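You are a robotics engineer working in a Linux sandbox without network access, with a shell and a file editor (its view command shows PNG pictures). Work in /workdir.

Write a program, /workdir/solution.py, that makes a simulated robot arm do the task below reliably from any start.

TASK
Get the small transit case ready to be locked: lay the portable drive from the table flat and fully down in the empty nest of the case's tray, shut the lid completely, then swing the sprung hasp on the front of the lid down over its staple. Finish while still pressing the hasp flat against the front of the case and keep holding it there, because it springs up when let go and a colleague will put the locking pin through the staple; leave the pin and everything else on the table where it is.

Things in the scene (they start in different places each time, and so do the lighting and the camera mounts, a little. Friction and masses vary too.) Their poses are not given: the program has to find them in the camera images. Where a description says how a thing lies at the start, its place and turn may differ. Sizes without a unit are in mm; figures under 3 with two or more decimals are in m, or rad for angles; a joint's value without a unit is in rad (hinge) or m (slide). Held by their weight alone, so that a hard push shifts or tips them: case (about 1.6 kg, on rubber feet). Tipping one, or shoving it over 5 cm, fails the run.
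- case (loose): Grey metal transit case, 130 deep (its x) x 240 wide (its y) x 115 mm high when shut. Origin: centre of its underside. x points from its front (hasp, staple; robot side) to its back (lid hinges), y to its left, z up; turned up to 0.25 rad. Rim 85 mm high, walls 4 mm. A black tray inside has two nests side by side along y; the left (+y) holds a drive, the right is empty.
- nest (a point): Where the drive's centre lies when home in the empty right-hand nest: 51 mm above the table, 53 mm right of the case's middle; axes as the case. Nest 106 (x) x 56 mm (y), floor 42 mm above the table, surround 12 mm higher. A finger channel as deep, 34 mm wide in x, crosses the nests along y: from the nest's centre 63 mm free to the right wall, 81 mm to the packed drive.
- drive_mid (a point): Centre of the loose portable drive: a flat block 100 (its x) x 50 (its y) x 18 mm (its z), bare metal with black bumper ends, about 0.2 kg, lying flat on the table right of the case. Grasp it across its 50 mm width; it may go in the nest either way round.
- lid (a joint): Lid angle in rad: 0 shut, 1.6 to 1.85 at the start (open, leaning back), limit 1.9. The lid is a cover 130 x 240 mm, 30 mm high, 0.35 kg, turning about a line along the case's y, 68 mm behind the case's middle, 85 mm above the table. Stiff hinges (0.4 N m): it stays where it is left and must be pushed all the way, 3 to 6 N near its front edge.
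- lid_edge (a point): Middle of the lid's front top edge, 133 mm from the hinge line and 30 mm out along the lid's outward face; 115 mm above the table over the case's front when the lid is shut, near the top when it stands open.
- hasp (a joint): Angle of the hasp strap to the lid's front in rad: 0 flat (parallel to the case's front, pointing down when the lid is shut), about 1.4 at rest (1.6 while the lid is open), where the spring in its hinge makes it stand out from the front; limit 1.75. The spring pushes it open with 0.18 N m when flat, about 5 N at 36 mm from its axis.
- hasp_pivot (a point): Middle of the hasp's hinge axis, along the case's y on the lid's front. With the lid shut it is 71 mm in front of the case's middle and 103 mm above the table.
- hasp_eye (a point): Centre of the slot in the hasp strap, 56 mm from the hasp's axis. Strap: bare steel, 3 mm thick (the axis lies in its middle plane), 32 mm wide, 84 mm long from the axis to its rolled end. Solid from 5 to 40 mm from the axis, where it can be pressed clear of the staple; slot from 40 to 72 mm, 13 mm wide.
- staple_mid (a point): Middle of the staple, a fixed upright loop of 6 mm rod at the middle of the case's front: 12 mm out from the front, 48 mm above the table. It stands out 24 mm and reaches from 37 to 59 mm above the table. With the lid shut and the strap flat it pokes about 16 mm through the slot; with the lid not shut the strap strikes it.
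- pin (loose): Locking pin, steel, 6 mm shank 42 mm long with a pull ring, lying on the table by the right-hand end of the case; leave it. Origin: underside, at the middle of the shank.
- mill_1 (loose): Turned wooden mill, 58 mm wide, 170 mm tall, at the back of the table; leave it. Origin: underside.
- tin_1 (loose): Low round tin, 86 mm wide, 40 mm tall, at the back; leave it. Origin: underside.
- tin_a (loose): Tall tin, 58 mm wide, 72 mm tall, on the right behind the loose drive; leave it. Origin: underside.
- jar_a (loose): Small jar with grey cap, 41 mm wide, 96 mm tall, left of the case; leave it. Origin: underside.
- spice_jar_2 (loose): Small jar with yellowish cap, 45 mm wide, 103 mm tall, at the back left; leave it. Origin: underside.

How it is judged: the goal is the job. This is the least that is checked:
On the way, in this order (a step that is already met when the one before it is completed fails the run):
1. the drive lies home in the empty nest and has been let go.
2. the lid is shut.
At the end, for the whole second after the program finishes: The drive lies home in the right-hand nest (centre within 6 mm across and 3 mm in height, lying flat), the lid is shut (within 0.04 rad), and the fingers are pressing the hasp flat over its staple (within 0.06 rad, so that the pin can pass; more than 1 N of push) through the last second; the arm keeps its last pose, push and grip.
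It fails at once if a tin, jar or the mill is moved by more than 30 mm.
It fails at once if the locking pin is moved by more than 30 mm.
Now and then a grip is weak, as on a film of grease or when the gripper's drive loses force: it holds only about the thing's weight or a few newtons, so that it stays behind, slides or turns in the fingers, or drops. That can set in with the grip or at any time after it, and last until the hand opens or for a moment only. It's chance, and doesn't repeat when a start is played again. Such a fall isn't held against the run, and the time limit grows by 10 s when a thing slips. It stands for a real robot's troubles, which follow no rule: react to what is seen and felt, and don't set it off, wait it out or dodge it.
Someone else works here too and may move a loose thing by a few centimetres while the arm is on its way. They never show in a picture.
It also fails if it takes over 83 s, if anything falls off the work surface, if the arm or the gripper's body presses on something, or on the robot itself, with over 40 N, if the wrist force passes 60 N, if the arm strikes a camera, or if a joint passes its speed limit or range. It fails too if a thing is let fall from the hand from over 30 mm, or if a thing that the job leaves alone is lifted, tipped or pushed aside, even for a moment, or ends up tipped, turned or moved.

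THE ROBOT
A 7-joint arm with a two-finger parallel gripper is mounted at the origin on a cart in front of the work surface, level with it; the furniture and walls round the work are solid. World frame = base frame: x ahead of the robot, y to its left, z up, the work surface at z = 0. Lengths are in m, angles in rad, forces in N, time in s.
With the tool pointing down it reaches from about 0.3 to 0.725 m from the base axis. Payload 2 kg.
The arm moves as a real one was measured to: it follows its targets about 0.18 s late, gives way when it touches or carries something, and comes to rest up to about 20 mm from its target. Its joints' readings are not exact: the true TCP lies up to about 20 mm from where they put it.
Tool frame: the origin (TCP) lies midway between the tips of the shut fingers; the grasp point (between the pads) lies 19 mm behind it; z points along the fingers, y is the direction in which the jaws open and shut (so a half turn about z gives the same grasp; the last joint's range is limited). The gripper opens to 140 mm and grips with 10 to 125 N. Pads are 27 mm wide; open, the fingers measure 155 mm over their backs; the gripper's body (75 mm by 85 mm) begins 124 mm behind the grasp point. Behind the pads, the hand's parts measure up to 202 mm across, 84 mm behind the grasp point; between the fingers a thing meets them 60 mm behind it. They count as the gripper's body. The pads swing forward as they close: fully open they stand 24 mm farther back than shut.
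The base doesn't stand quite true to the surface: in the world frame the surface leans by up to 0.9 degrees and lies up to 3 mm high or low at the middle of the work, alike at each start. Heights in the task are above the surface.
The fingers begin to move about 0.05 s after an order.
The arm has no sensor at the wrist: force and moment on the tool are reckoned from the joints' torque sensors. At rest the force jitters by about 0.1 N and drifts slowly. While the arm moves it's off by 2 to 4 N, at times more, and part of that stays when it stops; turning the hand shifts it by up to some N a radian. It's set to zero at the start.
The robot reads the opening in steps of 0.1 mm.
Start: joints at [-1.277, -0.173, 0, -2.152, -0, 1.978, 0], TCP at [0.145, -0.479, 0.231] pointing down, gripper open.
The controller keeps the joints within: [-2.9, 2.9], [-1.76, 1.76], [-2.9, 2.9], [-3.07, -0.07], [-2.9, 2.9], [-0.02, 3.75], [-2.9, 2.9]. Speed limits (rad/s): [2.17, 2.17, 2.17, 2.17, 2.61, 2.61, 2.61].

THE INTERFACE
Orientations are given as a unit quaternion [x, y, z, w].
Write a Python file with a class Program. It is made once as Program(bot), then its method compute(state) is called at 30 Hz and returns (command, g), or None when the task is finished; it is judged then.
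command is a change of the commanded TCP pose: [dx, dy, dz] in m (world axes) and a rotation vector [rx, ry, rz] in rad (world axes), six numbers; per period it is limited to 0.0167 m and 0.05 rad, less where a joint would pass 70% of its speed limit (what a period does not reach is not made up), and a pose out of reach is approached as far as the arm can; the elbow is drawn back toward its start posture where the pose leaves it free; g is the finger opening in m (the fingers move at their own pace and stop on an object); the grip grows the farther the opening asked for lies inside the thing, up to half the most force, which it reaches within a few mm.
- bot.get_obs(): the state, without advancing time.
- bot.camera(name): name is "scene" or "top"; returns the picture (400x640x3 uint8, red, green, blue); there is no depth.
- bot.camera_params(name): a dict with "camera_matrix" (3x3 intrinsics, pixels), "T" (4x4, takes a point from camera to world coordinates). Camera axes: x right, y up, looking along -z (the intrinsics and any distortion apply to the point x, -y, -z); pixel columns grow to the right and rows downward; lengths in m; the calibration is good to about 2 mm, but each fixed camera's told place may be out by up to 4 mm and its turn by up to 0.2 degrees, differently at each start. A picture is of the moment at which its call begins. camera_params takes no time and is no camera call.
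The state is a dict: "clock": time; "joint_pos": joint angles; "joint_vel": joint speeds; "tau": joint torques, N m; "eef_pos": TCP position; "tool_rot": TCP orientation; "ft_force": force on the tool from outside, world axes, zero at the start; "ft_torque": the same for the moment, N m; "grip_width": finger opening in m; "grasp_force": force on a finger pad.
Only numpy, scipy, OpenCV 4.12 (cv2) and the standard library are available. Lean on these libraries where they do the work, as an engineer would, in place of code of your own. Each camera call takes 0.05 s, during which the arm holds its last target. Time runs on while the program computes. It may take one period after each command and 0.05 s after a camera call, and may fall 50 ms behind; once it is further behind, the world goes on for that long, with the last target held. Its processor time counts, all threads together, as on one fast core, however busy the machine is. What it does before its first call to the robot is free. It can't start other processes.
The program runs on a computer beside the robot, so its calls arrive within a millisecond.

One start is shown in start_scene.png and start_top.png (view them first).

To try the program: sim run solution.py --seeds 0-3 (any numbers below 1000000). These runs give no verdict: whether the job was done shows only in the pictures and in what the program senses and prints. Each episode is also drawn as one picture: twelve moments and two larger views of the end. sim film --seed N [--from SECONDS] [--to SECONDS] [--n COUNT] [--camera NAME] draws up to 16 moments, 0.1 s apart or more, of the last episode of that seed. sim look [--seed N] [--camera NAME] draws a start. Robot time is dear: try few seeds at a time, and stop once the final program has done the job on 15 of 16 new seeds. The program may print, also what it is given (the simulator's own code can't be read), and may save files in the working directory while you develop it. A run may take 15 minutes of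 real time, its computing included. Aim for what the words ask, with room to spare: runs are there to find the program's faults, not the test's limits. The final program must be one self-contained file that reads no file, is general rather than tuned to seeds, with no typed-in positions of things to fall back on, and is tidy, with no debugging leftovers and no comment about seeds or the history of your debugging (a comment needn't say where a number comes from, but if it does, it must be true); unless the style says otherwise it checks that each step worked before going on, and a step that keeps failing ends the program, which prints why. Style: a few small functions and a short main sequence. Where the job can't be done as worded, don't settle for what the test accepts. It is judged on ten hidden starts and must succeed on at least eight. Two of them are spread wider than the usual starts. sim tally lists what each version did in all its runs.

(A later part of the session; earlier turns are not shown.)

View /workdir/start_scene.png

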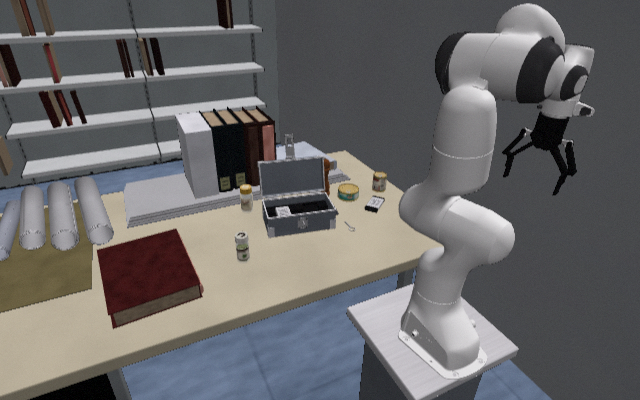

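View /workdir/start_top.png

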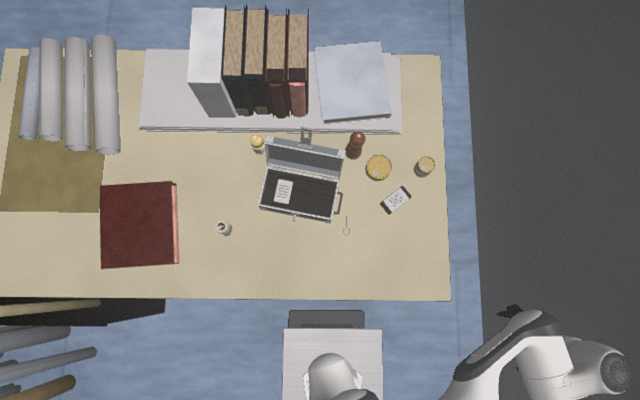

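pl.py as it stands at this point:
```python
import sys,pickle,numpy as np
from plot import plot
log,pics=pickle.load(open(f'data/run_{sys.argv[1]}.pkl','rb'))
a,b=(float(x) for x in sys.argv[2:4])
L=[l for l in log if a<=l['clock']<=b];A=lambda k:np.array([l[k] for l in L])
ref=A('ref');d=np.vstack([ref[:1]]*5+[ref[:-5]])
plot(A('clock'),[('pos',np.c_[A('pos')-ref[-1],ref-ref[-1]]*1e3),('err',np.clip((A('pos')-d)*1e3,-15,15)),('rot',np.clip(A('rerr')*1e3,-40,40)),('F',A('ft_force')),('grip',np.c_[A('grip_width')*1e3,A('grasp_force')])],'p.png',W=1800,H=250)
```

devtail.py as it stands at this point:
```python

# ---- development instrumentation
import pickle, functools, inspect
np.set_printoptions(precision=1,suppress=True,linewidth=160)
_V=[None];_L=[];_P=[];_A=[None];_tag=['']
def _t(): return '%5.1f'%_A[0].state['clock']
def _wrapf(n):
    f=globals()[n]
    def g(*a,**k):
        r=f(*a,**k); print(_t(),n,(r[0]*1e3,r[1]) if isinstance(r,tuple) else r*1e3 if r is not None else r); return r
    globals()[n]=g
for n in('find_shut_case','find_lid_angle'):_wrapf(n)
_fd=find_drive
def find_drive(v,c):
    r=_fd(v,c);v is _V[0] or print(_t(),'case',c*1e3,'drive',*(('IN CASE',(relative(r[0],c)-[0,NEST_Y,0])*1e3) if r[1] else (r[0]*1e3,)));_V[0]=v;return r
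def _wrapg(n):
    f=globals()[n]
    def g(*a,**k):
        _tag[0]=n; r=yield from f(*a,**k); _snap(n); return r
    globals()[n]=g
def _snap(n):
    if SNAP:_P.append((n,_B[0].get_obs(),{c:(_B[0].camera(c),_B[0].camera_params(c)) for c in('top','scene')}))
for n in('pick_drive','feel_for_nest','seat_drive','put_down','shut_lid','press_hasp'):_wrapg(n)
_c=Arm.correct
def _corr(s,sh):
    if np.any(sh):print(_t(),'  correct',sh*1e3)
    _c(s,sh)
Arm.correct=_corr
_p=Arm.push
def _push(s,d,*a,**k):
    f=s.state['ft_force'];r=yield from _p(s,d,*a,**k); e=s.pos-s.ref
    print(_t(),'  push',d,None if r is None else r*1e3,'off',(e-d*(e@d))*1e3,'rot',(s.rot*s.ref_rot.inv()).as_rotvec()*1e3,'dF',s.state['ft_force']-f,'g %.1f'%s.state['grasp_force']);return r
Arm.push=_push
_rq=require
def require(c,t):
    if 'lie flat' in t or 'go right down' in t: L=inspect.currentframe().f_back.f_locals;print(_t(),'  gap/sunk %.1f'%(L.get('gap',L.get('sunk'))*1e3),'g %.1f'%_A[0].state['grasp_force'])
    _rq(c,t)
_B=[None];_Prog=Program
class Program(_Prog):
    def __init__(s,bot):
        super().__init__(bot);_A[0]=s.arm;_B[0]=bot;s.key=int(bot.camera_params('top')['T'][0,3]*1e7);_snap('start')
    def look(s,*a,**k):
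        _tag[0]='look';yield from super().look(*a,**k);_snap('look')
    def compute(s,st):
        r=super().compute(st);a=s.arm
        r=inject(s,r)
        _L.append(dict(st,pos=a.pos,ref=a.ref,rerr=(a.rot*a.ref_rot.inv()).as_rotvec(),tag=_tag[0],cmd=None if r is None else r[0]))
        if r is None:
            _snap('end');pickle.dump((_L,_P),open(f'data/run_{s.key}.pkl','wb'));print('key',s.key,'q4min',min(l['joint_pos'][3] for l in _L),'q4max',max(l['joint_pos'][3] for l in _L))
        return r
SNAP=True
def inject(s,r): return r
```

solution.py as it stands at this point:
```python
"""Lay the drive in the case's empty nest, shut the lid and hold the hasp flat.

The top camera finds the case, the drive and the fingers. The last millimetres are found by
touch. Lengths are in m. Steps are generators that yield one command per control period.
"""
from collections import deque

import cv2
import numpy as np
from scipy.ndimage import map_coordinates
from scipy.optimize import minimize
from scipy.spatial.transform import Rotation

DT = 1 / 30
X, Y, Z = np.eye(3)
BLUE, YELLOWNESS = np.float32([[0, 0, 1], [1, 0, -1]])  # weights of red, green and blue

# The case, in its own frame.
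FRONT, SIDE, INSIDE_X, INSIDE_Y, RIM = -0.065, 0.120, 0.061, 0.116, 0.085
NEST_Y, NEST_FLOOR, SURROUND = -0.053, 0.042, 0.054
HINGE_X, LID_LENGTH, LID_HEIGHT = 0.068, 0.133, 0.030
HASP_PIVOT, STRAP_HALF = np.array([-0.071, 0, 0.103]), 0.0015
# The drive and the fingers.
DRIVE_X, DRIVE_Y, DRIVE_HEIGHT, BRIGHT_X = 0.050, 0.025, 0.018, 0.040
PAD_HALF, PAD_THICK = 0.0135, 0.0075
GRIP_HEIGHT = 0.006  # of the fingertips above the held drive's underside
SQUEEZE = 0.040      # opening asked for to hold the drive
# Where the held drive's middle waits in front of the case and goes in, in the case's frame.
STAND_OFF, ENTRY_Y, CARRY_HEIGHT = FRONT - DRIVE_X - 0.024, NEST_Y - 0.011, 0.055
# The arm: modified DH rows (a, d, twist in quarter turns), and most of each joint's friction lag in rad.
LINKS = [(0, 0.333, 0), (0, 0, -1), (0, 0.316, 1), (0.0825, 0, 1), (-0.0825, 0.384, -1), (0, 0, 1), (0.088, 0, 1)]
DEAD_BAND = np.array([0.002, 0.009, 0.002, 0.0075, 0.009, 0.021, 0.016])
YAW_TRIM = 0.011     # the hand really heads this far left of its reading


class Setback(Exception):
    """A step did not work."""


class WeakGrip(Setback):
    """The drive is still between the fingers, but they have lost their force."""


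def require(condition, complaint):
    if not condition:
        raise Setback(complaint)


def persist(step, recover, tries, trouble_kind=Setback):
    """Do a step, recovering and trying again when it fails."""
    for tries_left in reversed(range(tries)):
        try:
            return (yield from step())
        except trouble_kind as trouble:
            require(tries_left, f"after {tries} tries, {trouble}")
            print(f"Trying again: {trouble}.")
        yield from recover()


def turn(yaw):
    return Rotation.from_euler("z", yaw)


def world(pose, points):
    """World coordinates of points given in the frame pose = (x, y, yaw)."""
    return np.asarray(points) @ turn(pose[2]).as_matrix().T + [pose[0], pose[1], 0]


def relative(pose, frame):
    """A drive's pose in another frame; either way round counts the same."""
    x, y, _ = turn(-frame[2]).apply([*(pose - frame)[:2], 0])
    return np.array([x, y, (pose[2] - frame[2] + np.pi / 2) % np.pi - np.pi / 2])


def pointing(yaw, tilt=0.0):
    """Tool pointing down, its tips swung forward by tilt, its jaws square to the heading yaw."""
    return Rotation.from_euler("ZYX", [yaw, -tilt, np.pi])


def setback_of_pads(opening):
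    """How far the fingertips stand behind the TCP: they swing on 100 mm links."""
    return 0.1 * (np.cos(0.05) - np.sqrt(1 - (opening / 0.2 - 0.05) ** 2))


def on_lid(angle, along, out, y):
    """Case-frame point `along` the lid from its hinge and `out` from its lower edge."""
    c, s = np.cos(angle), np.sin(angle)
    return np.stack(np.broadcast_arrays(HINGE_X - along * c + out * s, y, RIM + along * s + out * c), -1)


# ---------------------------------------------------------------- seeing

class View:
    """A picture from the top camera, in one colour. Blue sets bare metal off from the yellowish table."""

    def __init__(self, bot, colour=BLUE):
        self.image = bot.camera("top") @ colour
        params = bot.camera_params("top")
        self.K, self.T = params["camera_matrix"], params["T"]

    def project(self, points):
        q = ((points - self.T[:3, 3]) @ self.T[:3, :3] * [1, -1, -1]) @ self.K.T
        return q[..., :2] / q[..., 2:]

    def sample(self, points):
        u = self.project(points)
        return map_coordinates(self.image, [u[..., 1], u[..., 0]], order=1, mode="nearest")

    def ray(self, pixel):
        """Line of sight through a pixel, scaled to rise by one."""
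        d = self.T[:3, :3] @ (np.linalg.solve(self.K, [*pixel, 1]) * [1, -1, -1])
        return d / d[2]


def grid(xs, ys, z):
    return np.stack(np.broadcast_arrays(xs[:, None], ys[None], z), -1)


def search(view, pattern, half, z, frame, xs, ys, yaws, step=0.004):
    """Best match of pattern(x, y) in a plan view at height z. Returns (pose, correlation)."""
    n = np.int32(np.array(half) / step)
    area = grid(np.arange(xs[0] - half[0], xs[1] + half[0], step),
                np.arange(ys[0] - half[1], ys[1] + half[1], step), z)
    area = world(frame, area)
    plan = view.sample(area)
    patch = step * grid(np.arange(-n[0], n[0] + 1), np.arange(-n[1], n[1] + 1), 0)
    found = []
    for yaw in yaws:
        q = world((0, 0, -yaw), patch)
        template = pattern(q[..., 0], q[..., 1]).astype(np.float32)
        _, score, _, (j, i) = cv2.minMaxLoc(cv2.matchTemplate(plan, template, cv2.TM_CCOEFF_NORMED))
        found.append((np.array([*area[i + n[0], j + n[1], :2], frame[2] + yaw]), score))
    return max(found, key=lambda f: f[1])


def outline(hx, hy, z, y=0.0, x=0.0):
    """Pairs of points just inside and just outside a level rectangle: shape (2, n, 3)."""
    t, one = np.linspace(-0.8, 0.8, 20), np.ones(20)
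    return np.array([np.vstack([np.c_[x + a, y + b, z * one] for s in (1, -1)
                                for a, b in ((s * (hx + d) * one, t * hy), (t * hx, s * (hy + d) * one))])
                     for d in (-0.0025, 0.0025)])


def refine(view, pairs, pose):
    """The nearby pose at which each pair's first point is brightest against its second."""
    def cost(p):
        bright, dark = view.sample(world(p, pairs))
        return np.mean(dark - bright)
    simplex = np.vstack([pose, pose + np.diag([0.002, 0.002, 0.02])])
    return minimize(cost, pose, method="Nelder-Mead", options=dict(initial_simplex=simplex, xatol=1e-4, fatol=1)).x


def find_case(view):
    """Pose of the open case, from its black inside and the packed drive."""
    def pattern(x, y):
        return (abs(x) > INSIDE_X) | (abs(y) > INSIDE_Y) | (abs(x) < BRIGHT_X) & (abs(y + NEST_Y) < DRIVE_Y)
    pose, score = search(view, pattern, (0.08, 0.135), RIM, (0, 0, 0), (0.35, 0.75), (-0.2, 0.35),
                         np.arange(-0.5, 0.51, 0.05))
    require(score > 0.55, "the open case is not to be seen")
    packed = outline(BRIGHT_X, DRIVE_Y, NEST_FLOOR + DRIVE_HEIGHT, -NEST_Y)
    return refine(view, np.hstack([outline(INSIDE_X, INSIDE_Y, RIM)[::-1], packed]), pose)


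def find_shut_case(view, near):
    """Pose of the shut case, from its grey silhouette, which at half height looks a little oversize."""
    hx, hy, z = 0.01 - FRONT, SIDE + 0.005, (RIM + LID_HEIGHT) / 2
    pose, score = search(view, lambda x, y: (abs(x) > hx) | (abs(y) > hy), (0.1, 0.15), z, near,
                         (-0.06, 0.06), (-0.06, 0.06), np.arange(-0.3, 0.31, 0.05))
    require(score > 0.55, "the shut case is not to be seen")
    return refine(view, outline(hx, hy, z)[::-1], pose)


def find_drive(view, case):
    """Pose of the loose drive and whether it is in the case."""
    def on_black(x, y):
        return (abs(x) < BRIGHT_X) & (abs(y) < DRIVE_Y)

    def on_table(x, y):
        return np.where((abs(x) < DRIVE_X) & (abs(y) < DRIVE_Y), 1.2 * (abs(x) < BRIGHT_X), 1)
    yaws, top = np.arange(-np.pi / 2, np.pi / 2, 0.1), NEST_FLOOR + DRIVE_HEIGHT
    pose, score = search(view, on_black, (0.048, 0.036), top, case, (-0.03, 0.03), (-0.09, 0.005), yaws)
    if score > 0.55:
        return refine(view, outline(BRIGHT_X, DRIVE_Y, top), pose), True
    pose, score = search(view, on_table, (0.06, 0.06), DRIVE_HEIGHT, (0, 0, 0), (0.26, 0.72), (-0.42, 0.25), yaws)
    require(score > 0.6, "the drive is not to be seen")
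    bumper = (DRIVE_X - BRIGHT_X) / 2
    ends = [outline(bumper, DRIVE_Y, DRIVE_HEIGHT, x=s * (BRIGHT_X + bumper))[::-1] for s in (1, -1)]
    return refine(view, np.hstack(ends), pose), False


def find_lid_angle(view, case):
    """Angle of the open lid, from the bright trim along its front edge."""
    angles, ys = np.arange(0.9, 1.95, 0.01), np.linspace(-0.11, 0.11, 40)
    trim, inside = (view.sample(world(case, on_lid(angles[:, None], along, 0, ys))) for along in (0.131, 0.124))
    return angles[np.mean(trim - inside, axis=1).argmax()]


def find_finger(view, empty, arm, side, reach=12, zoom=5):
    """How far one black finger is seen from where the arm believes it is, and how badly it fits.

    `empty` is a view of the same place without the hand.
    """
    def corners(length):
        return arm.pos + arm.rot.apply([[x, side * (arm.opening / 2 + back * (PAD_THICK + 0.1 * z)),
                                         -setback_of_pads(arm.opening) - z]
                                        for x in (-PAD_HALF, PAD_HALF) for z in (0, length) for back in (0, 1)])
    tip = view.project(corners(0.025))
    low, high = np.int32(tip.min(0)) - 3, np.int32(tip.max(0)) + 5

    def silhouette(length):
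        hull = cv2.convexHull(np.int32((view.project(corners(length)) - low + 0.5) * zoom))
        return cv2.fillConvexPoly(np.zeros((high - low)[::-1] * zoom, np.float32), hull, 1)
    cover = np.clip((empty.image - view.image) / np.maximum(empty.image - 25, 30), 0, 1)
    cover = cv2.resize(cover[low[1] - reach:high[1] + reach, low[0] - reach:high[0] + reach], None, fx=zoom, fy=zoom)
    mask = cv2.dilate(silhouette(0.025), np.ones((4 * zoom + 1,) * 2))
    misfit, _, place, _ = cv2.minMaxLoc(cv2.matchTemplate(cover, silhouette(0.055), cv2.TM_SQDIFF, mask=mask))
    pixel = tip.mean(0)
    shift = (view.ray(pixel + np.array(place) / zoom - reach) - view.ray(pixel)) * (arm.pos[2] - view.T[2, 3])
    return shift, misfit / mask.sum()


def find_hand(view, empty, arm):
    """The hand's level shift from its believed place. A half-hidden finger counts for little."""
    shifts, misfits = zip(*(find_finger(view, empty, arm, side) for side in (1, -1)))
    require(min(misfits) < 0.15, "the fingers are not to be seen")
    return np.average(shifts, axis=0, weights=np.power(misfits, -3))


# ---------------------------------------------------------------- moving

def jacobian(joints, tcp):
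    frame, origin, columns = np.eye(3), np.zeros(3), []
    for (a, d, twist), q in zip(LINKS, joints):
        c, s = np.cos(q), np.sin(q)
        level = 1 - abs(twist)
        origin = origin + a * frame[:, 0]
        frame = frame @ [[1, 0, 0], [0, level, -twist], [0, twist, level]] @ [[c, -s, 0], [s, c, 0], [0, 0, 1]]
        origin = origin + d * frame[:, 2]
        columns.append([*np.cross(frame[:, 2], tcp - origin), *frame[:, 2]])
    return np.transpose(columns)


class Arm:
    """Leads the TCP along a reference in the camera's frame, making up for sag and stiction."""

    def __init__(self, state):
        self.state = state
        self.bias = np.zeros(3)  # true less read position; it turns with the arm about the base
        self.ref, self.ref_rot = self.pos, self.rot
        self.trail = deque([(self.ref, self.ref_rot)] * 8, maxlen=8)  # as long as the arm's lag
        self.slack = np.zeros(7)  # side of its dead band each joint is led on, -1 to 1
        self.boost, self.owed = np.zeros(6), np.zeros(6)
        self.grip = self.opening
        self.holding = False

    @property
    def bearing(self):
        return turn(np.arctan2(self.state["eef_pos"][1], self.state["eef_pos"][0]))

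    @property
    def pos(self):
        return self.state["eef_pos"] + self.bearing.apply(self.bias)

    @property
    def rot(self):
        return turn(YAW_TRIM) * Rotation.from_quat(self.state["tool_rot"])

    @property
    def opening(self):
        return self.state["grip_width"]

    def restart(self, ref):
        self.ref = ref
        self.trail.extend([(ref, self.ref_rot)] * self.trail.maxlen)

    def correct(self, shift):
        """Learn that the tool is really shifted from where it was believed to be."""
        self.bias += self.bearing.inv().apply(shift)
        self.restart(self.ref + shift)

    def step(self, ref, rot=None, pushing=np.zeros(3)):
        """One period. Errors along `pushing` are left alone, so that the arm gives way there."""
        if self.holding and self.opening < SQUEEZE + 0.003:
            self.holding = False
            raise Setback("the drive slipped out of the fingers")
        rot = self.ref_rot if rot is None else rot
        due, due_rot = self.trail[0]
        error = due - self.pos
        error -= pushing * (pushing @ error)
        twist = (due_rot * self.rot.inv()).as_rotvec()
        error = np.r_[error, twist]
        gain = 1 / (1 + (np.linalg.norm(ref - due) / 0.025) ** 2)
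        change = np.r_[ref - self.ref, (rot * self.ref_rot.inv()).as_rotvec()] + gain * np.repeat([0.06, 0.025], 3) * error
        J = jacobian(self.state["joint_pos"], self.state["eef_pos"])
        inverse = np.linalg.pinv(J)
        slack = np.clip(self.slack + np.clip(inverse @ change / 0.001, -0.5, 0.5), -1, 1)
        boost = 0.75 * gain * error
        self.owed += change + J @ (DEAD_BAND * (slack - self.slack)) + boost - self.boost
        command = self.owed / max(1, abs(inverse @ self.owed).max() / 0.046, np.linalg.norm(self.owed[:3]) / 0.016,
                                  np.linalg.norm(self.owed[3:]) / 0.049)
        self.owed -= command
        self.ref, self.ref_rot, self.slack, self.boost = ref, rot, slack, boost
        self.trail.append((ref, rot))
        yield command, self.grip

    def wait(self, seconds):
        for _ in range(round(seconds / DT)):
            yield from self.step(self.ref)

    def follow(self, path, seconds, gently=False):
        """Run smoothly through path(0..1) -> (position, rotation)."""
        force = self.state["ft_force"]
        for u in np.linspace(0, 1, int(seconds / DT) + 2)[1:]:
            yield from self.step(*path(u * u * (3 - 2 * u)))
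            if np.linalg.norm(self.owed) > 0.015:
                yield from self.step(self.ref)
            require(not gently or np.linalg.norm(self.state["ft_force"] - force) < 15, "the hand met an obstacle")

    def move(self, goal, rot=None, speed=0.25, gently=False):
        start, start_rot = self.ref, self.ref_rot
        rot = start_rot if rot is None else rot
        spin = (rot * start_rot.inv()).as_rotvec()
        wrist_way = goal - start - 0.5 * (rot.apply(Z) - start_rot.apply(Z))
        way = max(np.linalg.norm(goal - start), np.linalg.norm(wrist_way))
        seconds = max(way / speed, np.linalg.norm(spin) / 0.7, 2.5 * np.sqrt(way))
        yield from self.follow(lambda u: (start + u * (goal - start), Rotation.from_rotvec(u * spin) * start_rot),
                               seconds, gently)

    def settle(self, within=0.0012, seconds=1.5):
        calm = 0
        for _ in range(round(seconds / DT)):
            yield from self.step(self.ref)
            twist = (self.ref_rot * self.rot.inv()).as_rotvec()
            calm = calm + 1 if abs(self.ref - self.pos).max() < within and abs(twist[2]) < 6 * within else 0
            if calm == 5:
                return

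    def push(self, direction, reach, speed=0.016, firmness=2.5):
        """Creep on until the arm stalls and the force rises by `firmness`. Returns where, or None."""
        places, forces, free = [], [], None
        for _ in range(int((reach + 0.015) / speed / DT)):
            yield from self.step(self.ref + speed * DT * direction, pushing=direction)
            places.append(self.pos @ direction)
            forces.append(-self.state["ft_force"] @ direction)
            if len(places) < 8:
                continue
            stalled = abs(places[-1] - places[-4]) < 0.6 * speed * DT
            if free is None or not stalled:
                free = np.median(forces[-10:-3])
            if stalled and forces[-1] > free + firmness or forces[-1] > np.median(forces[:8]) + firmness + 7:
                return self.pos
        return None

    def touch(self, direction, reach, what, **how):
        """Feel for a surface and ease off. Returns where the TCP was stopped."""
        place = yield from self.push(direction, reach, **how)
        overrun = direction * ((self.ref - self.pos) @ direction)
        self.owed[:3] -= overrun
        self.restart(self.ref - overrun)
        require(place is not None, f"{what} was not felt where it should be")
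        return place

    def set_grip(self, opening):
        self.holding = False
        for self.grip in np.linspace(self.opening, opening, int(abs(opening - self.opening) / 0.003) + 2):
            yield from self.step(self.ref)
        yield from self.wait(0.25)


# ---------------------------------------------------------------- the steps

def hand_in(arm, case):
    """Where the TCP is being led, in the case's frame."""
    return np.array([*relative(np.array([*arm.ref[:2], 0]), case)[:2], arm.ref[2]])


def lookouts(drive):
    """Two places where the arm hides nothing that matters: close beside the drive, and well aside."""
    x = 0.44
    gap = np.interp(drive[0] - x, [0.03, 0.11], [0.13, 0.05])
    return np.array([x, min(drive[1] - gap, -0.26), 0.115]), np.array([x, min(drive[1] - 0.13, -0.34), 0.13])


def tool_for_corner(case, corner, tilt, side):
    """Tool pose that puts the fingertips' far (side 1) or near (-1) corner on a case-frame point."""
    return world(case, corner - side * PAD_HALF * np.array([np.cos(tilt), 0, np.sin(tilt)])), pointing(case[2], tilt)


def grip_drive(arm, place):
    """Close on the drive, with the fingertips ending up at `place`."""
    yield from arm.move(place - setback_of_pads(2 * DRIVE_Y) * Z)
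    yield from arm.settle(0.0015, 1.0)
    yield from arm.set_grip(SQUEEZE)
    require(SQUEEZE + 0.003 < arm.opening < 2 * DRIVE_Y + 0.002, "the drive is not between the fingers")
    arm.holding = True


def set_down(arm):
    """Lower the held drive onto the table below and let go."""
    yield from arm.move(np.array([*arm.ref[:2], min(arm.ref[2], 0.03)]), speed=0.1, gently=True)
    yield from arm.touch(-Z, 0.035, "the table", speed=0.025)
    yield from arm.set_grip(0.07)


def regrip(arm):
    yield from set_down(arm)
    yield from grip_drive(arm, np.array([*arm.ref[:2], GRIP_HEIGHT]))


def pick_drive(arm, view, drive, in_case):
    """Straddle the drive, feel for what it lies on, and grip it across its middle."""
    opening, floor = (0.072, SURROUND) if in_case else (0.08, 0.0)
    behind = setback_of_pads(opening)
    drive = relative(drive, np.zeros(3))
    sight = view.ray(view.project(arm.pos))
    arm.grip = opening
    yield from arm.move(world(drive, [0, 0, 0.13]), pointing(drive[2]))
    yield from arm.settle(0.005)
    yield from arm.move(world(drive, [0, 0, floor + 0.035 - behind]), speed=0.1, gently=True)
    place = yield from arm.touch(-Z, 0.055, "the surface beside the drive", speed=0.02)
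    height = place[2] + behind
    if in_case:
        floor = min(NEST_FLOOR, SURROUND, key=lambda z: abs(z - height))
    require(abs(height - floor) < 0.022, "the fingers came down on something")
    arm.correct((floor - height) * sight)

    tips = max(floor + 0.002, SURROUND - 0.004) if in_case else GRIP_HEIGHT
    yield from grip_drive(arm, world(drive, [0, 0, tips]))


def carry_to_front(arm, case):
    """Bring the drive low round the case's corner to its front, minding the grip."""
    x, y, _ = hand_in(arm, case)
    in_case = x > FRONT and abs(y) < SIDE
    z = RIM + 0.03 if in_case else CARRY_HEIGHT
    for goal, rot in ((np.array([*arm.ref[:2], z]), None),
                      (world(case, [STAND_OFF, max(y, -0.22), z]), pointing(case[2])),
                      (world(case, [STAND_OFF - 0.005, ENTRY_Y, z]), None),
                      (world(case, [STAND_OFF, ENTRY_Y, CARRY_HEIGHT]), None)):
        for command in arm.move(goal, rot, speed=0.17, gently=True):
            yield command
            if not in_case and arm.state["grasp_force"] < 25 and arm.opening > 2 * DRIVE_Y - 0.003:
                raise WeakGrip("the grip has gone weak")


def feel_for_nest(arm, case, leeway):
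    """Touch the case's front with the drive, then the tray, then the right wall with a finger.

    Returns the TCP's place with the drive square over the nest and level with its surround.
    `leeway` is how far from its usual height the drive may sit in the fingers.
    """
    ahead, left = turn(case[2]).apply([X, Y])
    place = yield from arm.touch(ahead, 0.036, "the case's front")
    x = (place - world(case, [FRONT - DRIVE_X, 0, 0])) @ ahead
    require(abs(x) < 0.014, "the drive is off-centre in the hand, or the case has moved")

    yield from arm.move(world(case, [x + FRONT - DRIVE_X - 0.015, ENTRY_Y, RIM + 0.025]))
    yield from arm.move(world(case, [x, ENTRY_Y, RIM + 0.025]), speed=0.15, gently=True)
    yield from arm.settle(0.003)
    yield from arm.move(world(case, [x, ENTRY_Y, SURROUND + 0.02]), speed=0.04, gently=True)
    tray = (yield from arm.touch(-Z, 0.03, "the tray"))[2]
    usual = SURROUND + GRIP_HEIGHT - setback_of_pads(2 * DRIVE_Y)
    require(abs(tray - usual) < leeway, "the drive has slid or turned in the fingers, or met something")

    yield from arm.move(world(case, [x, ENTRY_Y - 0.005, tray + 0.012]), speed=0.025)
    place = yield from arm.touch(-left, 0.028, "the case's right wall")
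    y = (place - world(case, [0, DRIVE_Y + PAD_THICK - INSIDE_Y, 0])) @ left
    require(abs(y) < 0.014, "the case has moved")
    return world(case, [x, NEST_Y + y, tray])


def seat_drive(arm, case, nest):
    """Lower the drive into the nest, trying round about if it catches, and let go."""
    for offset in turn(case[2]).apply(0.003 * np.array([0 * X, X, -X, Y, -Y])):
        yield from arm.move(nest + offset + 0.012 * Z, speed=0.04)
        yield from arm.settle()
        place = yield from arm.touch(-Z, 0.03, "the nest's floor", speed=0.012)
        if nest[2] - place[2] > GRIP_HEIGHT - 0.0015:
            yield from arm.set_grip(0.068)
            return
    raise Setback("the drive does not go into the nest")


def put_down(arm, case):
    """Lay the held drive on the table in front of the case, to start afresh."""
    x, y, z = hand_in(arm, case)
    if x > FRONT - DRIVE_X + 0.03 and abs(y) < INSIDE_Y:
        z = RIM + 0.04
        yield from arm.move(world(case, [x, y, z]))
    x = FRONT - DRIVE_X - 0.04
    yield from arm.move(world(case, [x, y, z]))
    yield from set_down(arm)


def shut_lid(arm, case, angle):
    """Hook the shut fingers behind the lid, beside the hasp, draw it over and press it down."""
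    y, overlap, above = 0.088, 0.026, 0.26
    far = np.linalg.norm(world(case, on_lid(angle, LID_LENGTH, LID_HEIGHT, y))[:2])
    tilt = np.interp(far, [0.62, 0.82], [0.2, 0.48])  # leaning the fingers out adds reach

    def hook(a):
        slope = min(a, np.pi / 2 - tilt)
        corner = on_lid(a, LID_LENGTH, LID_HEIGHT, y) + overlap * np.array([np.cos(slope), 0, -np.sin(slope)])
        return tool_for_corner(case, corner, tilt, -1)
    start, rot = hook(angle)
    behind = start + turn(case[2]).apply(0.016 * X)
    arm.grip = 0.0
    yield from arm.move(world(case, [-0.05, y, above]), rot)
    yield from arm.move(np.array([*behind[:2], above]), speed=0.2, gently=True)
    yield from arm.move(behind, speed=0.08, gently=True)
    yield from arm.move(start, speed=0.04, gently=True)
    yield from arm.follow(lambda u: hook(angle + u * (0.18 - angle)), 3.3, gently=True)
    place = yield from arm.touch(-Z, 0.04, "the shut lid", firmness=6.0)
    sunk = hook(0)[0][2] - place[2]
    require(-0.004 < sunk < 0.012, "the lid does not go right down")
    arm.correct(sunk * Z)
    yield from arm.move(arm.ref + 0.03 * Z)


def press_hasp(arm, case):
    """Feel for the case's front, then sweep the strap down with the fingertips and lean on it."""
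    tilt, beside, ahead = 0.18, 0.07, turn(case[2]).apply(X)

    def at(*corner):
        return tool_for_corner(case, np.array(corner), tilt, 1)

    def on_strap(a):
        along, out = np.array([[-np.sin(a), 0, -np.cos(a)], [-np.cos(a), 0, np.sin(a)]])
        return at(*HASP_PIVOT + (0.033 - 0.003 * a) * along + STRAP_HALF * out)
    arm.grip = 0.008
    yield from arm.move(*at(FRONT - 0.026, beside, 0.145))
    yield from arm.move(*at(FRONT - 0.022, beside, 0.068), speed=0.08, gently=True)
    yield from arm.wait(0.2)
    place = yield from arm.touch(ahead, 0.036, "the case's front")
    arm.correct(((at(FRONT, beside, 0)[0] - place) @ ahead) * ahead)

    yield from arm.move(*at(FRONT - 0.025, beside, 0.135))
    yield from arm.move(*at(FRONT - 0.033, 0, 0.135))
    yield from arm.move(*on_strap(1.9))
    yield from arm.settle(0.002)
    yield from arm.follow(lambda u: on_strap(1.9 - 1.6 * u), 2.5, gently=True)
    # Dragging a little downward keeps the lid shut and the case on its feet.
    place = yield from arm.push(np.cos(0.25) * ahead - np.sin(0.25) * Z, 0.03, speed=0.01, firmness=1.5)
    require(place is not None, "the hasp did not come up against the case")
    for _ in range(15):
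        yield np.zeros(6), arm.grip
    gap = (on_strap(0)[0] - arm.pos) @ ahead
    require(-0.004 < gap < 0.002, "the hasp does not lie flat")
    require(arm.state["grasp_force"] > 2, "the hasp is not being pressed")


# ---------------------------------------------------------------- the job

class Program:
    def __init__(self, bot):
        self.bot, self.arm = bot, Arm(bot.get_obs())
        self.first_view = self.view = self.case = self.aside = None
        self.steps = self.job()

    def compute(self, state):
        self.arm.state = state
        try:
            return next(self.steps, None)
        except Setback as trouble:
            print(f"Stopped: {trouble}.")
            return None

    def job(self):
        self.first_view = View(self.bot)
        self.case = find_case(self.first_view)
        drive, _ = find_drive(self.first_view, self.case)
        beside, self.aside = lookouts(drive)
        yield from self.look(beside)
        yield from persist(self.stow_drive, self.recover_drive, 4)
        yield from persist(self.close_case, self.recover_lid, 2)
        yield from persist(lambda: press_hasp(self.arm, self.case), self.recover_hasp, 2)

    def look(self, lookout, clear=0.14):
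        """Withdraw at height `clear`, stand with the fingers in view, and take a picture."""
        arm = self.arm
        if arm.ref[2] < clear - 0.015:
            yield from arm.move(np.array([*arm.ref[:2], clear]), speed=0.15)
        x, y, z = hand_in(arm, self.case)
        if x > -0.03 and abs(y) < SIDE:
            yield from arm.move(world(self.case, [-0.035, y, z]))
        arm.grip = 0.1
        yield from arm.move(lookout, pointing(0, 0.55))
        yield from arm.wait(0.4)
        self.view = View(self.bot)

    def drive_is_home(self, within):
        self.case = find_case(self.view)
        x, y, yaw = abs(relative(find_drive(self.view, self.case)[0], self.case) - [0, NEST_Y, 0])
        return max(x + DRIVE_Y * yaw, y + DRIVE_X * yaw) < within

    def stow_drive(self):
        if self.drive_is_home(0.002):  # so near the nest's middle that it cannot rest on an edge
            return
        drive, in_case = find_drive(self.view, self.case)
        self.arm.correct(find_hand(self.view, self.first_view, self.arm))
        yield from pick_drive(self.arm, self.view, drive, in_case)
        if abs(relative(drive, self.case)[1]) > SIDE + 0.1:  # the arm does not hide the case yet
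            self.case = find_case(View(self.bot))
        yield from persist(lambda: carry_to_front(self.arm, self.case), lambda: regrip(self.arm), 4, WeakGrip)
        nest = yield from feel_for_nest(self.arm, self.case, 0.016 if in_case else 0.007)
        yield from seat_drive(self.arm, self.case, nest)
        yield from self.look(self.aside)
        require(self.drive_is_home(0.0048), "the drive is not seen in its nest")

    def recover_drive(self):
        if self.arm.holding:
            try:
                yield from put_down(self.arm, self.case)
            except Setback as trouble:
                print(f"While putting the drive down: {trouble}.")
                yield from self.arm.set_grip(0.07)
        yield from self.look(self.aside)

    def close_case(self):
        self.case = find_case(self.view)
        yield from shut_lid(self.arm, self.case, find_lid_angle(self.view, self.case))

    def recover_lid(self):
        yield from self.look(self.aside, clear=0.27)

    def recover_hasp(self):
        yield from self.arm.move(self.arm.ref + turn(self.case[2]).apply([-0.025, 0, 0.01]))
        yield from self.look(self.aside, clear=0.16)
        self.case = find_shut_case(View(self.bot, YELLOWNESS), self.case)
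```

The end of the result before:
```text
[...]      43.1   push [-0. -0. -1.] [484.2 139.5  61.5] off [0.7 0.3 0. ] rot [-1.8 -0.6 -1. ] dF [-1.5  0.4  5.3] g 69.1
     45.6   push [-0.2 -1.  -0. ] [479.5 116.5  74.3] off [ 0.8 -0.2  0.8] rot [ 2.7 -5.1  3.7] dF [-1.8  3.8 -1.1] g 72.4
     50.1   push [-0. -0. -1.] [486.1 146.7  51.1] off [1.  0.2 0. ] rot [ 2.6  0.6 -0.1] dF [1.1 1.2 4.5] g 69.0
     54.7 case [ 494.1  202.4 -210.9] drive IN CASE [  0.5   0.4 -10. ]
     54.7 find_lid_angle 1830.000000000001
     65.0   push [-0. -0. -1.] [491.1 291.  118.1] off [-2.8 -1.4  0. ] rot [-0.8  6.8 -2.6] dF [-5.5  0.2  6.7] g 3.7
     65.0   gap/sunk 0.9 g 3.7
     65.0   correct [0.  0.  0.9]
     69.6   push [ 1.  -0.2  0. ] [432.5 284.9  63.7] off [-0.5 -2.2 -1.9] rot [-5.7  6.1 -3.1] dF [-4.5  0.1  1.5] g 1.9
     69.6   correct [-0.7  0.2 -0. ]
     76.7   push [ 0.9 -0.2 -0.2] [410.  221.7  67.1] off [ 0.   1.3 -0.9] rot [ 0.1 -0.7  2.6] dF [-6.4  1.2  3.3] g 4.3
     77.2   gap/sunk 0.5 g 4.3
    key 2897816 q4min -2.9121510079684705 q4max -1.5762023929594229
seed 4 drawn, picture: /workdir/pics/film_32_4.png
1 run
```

```bash
cd /workdir; python3 pl.py 2658870 32 43; sim film --seed 11 --from 34 --to 43 --n 12
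```

View /workdir/p.png

View /workdir/pics/film_30_11.png

```text
picture: /workdir/pics/part_1_11.png
```

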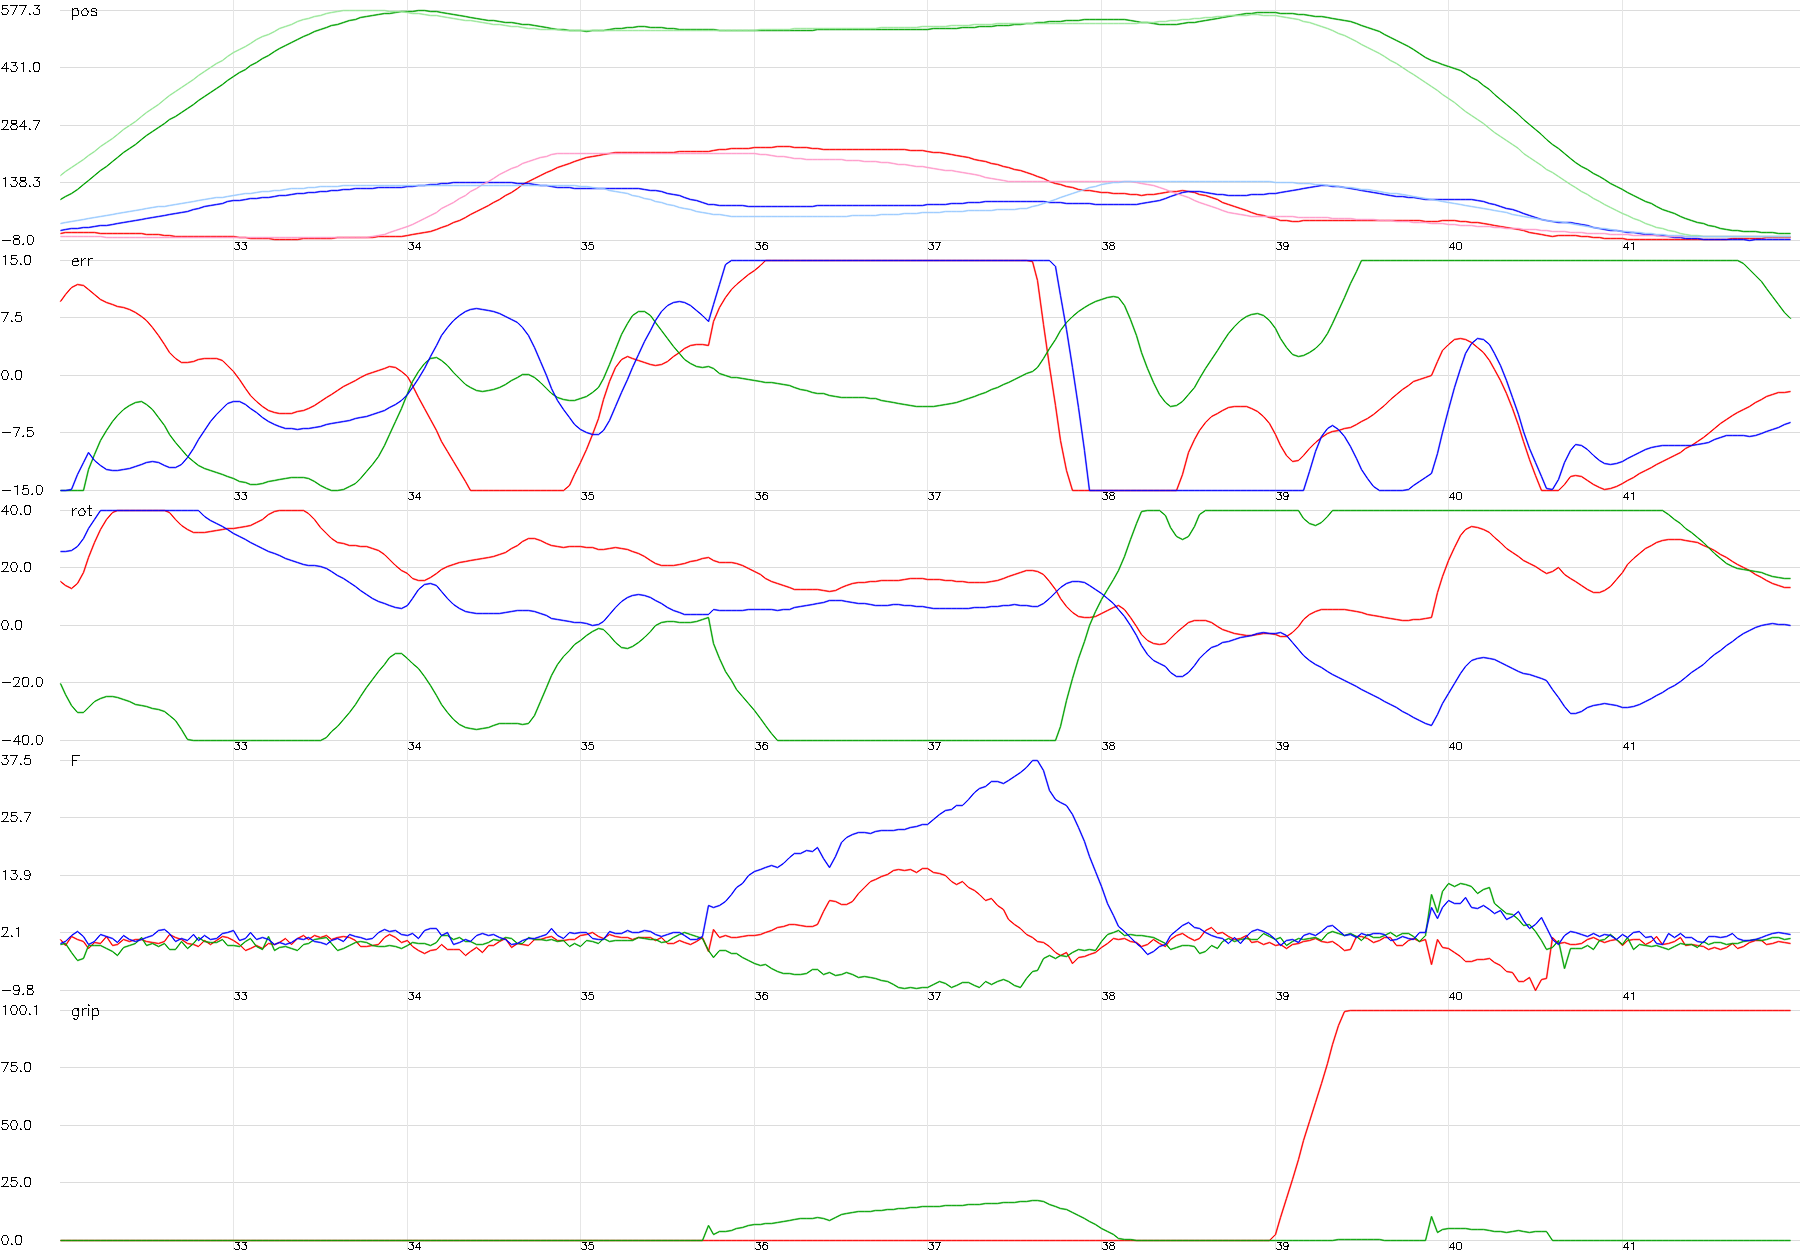

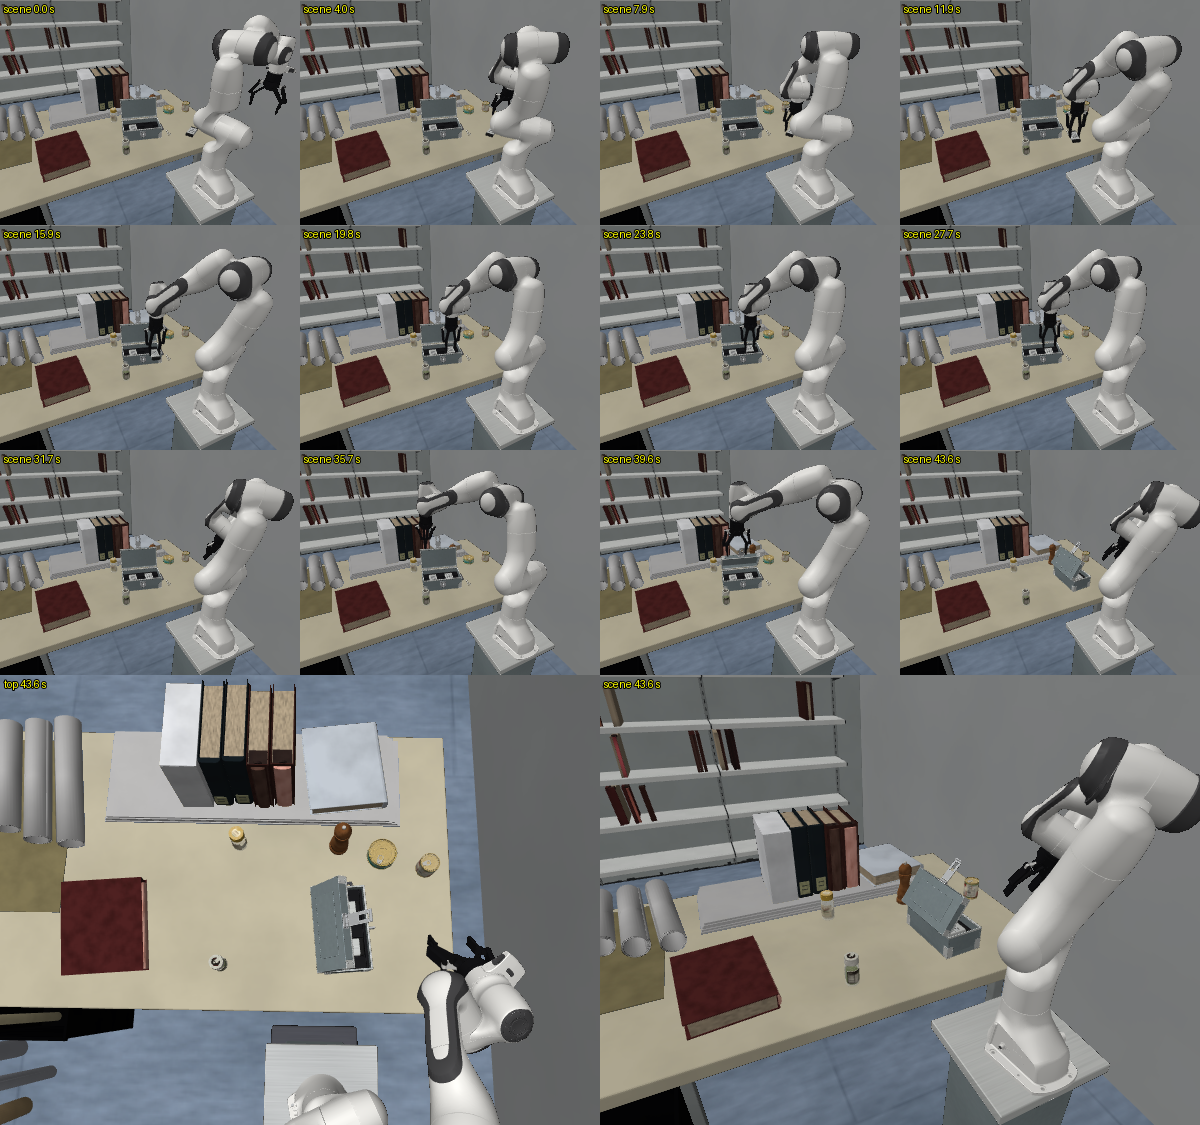

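```bash
cd /workdir; python3 - <<'E'
s=open('solution.py').read()
def rep(a,b):
    global s
    assert a in s,a
    s=s.replace(a,b)
a=s.index("    def follow(");b=s.index("    def move(")
s=s[:a]+'''    def follow(self, path, seconds, gently=False):
        """Run smoothly through path(0..1) -> (position, rotation); if `gently`, stop at an obstacle."""
        for u in np.linspace(0, 1, int(seconds / DT) + 2)[1:]:
            yield from self.step(*path(u * u * (3 - 2 * u)))
            if np.linalg.norm(self.owed) > 0.015:
                yield from self.step(self.ref)
            if gently and np.linalg.norm(self.state["ft_force"] - self.free_force) > 14:
                self.ease_off(self.ref - self.pos)
                raise Setback("the hand met an obstacle")
        if not gently:
            self.free_force = self.state["ft_force"]

'''+s[b:]
rep('''        overrun = direction * ((self.ref - self.pos) @ direction)
        self.owed[:3] -= overrun
        self.restart(self.ref - overrun)
''','''        self.ease_off(direction * ((self.ref - self.pos) @ direction))
''')
rep('''    def correct(self''','''    def ease_off(self, overrun):
        self.owed[:3] -= overrun
        self.restart(self.ref - overrun)

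    def correct(self''')
rep("        self.grip = self.opening\n","        self.free_force = state[\"ft_force\"]  # the force reading when last touching nothing\n        self.grip = self.opening\n")
a=s.index("    def look(");b=s.index("    def drive_is_home")
s=s[:a]+'''    def look(self, lookout):
        """Stand at a lookout with the fingers in view, and take a picture."""
        self.arm.grip = 0.1
        yield from self.arm.move(lookout, pointing(0, 0.55))
        yield from self.arm.wait(0.4)
        self.view = View(self.bot)

    def withdraw(self, height=0.135, x=-0.035):
        """Rise to `height`, draw back to the case's `x` if over it, and look from aside."""
        arm = self.arm
        if arm.ref[2] < height - 0.01:
            yield from arm.move(np.array([*arm.ref[:2], height]), speed=0.15)
            yield from arm.settle(0.015)
        here = hand_in(arm, self.case)
        if here[0] > x and abs(here[1]) < SIDE:
            yield from arm.move(world(self.case, [x, *here[1:]]))
        yield from self.look(self.aside)

'''+s[b:]
a=s.index("    def close_case");
s=s[:a].replace("        yield from self.look(self.aside)\n        require(self.drive","        yield from self.withdraw()\n        require(self.drive").replace("0.07)\n        yield from self.look(self.aside)","0.07)\n        yield from self.withdraw()")+'''    def recover_lid(self):
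        yield from self.withdraw(height=0.28, x=-0.15)
        with suppress(Setback):  # a half-shut lid hides the inside
            self.case = find_case(self.view)

    def recover_hasp(self):
        yield from self.arm.move(self.arm.ref + turn(self.case[2]).apply([-0.025, 0, 0.01]))
        yield from self.withdraw(height=0.16)
        self.case = find_shut_case(View(self.bot, YELLOWNESS), self.case)
'''
rep("        yield from persist(self.close_case, self.recover_lid, 2)\n","""        angle = find_lid_angle(self.view, self.case)
        yield from persist(lambda: shut_lid(self.arm, self.case, angle), self.recover_lid, 2)
""")
rep("from collections import deque\n","from collections import deque\nfrom contextlib import suppress\n")
open('solution.py','w').write(s)
s=open('devtail.py').read()
rep("if 'lie flat' in t or 'go right down' in t:","if t in('the hasp does not lie flat','the lid does not go right down'):")
open('devtail.py','w').write(s)
E
sed -n '/^PLAN=/,$p' dev.py > inj2.py; cat solution.py devtail.py inj.py inj2.py > dev.py; sim run dev.py --seeds 11 | tail -22; sim run dev.py --seeds 1 | (head -2; tail -14)
```

```text
      2.5 case [ 507.3  140.1 -233.7] drive [  388.1  -177.8 -1001.7]
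      2.5   correct [-8.4 10.1  0. ]
      7.7   push [-0. -0. -1.] [ 388.3 -177.9    1. ] off [ 0.2 -0.1  0. ] rot [ 3.4 -1.   2.1] dF [-2.2  2.  11.3] g 5.2
      7.7   correct [ 0.9 -2.  -7.2]
     15.1   push [ 1.  -0.2  0. ] [385.1 102.   52.2] off [-0.3 -1.3 -2.8] rot [ 0.3 10.8  2. ] dF [-2.1  0.6  2.9] g 63.8
     19.5   push [-0. -0. -1.] [497.6  76.9  59.5] off [0.3 0.1 0. ] rot [-0.5  1.9 -1.2] dF [-0.9  2.3  3.7] g 64.0
     21.8   push [-0.2 -1.  -0. ] [493.5  53.7  72.8] off [ 1.6 -0.4  1.3] rot [ 0.4 -4.8 -1.1] dF [-1.8  4.4  0.9] g 66.1
     26.5   push [-0. -0. -1.] [499.8  84.2  47.5] off [0.9 0.5 0. ] rot [ 1.6  0.4 -0.7] dF [-2.1 -1.5  5.2] g 64.0
     31.1 case [ 507.3  140.1 -233.7] drive IN CASE [0.2 0.7 1.9]
     31.1 find_lid_angle 1860.0000000000007
    INJECT lid
    Trying again: the hand met an obstacle.
     51.7   push [-0. -0. -1.] [506.2 228.5 117.2] off [-3.  -1.6  0. ] rot [-4.   7.6 -1.9] dF [-7.3 -1.5  7.2] g 3.5
     51.7   gap/sunk 1.7 g 3.5
     51.7   correct [0.  0.  1.7]
     56.3   push [ 1.  -0.2  0. ] [453.2 222.9  64.9] off [-0.5 -2.  -0.7] rot [-4.2  2.1 -3.9] dF [-2.4  0.9 -0.8] g 1.3
     56.3   correct [-6.3  1.5 -0. ]
     63.2   push [ 0.9 -0.2 -0.2] [423.3 161.3  67.7] off [ 0.2  1.1 -0.4] rot [-0.5 -0.4  2.1] dF [-4.8  3.   0.2] g 4.1
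     63.7   gap/sunk 0.8 g 4.1
    key 2658870 q4min -2.891037493650459 q4max -1.5768966166428287
seed 11 drawn, picture: /workdir/pics/film_33_11.png
1 run
seed 1: ran (70.96 s, 0.16 s of it while the program computed)
  peaks (forces smoothed over 0.04 s; joint_speed as a share of its limit): {'wrist_N': 11.26, 'joint_speed': 0.54}
seed 1 drawn, picture: /workdir/pics/film_34_1.png
1 run
```

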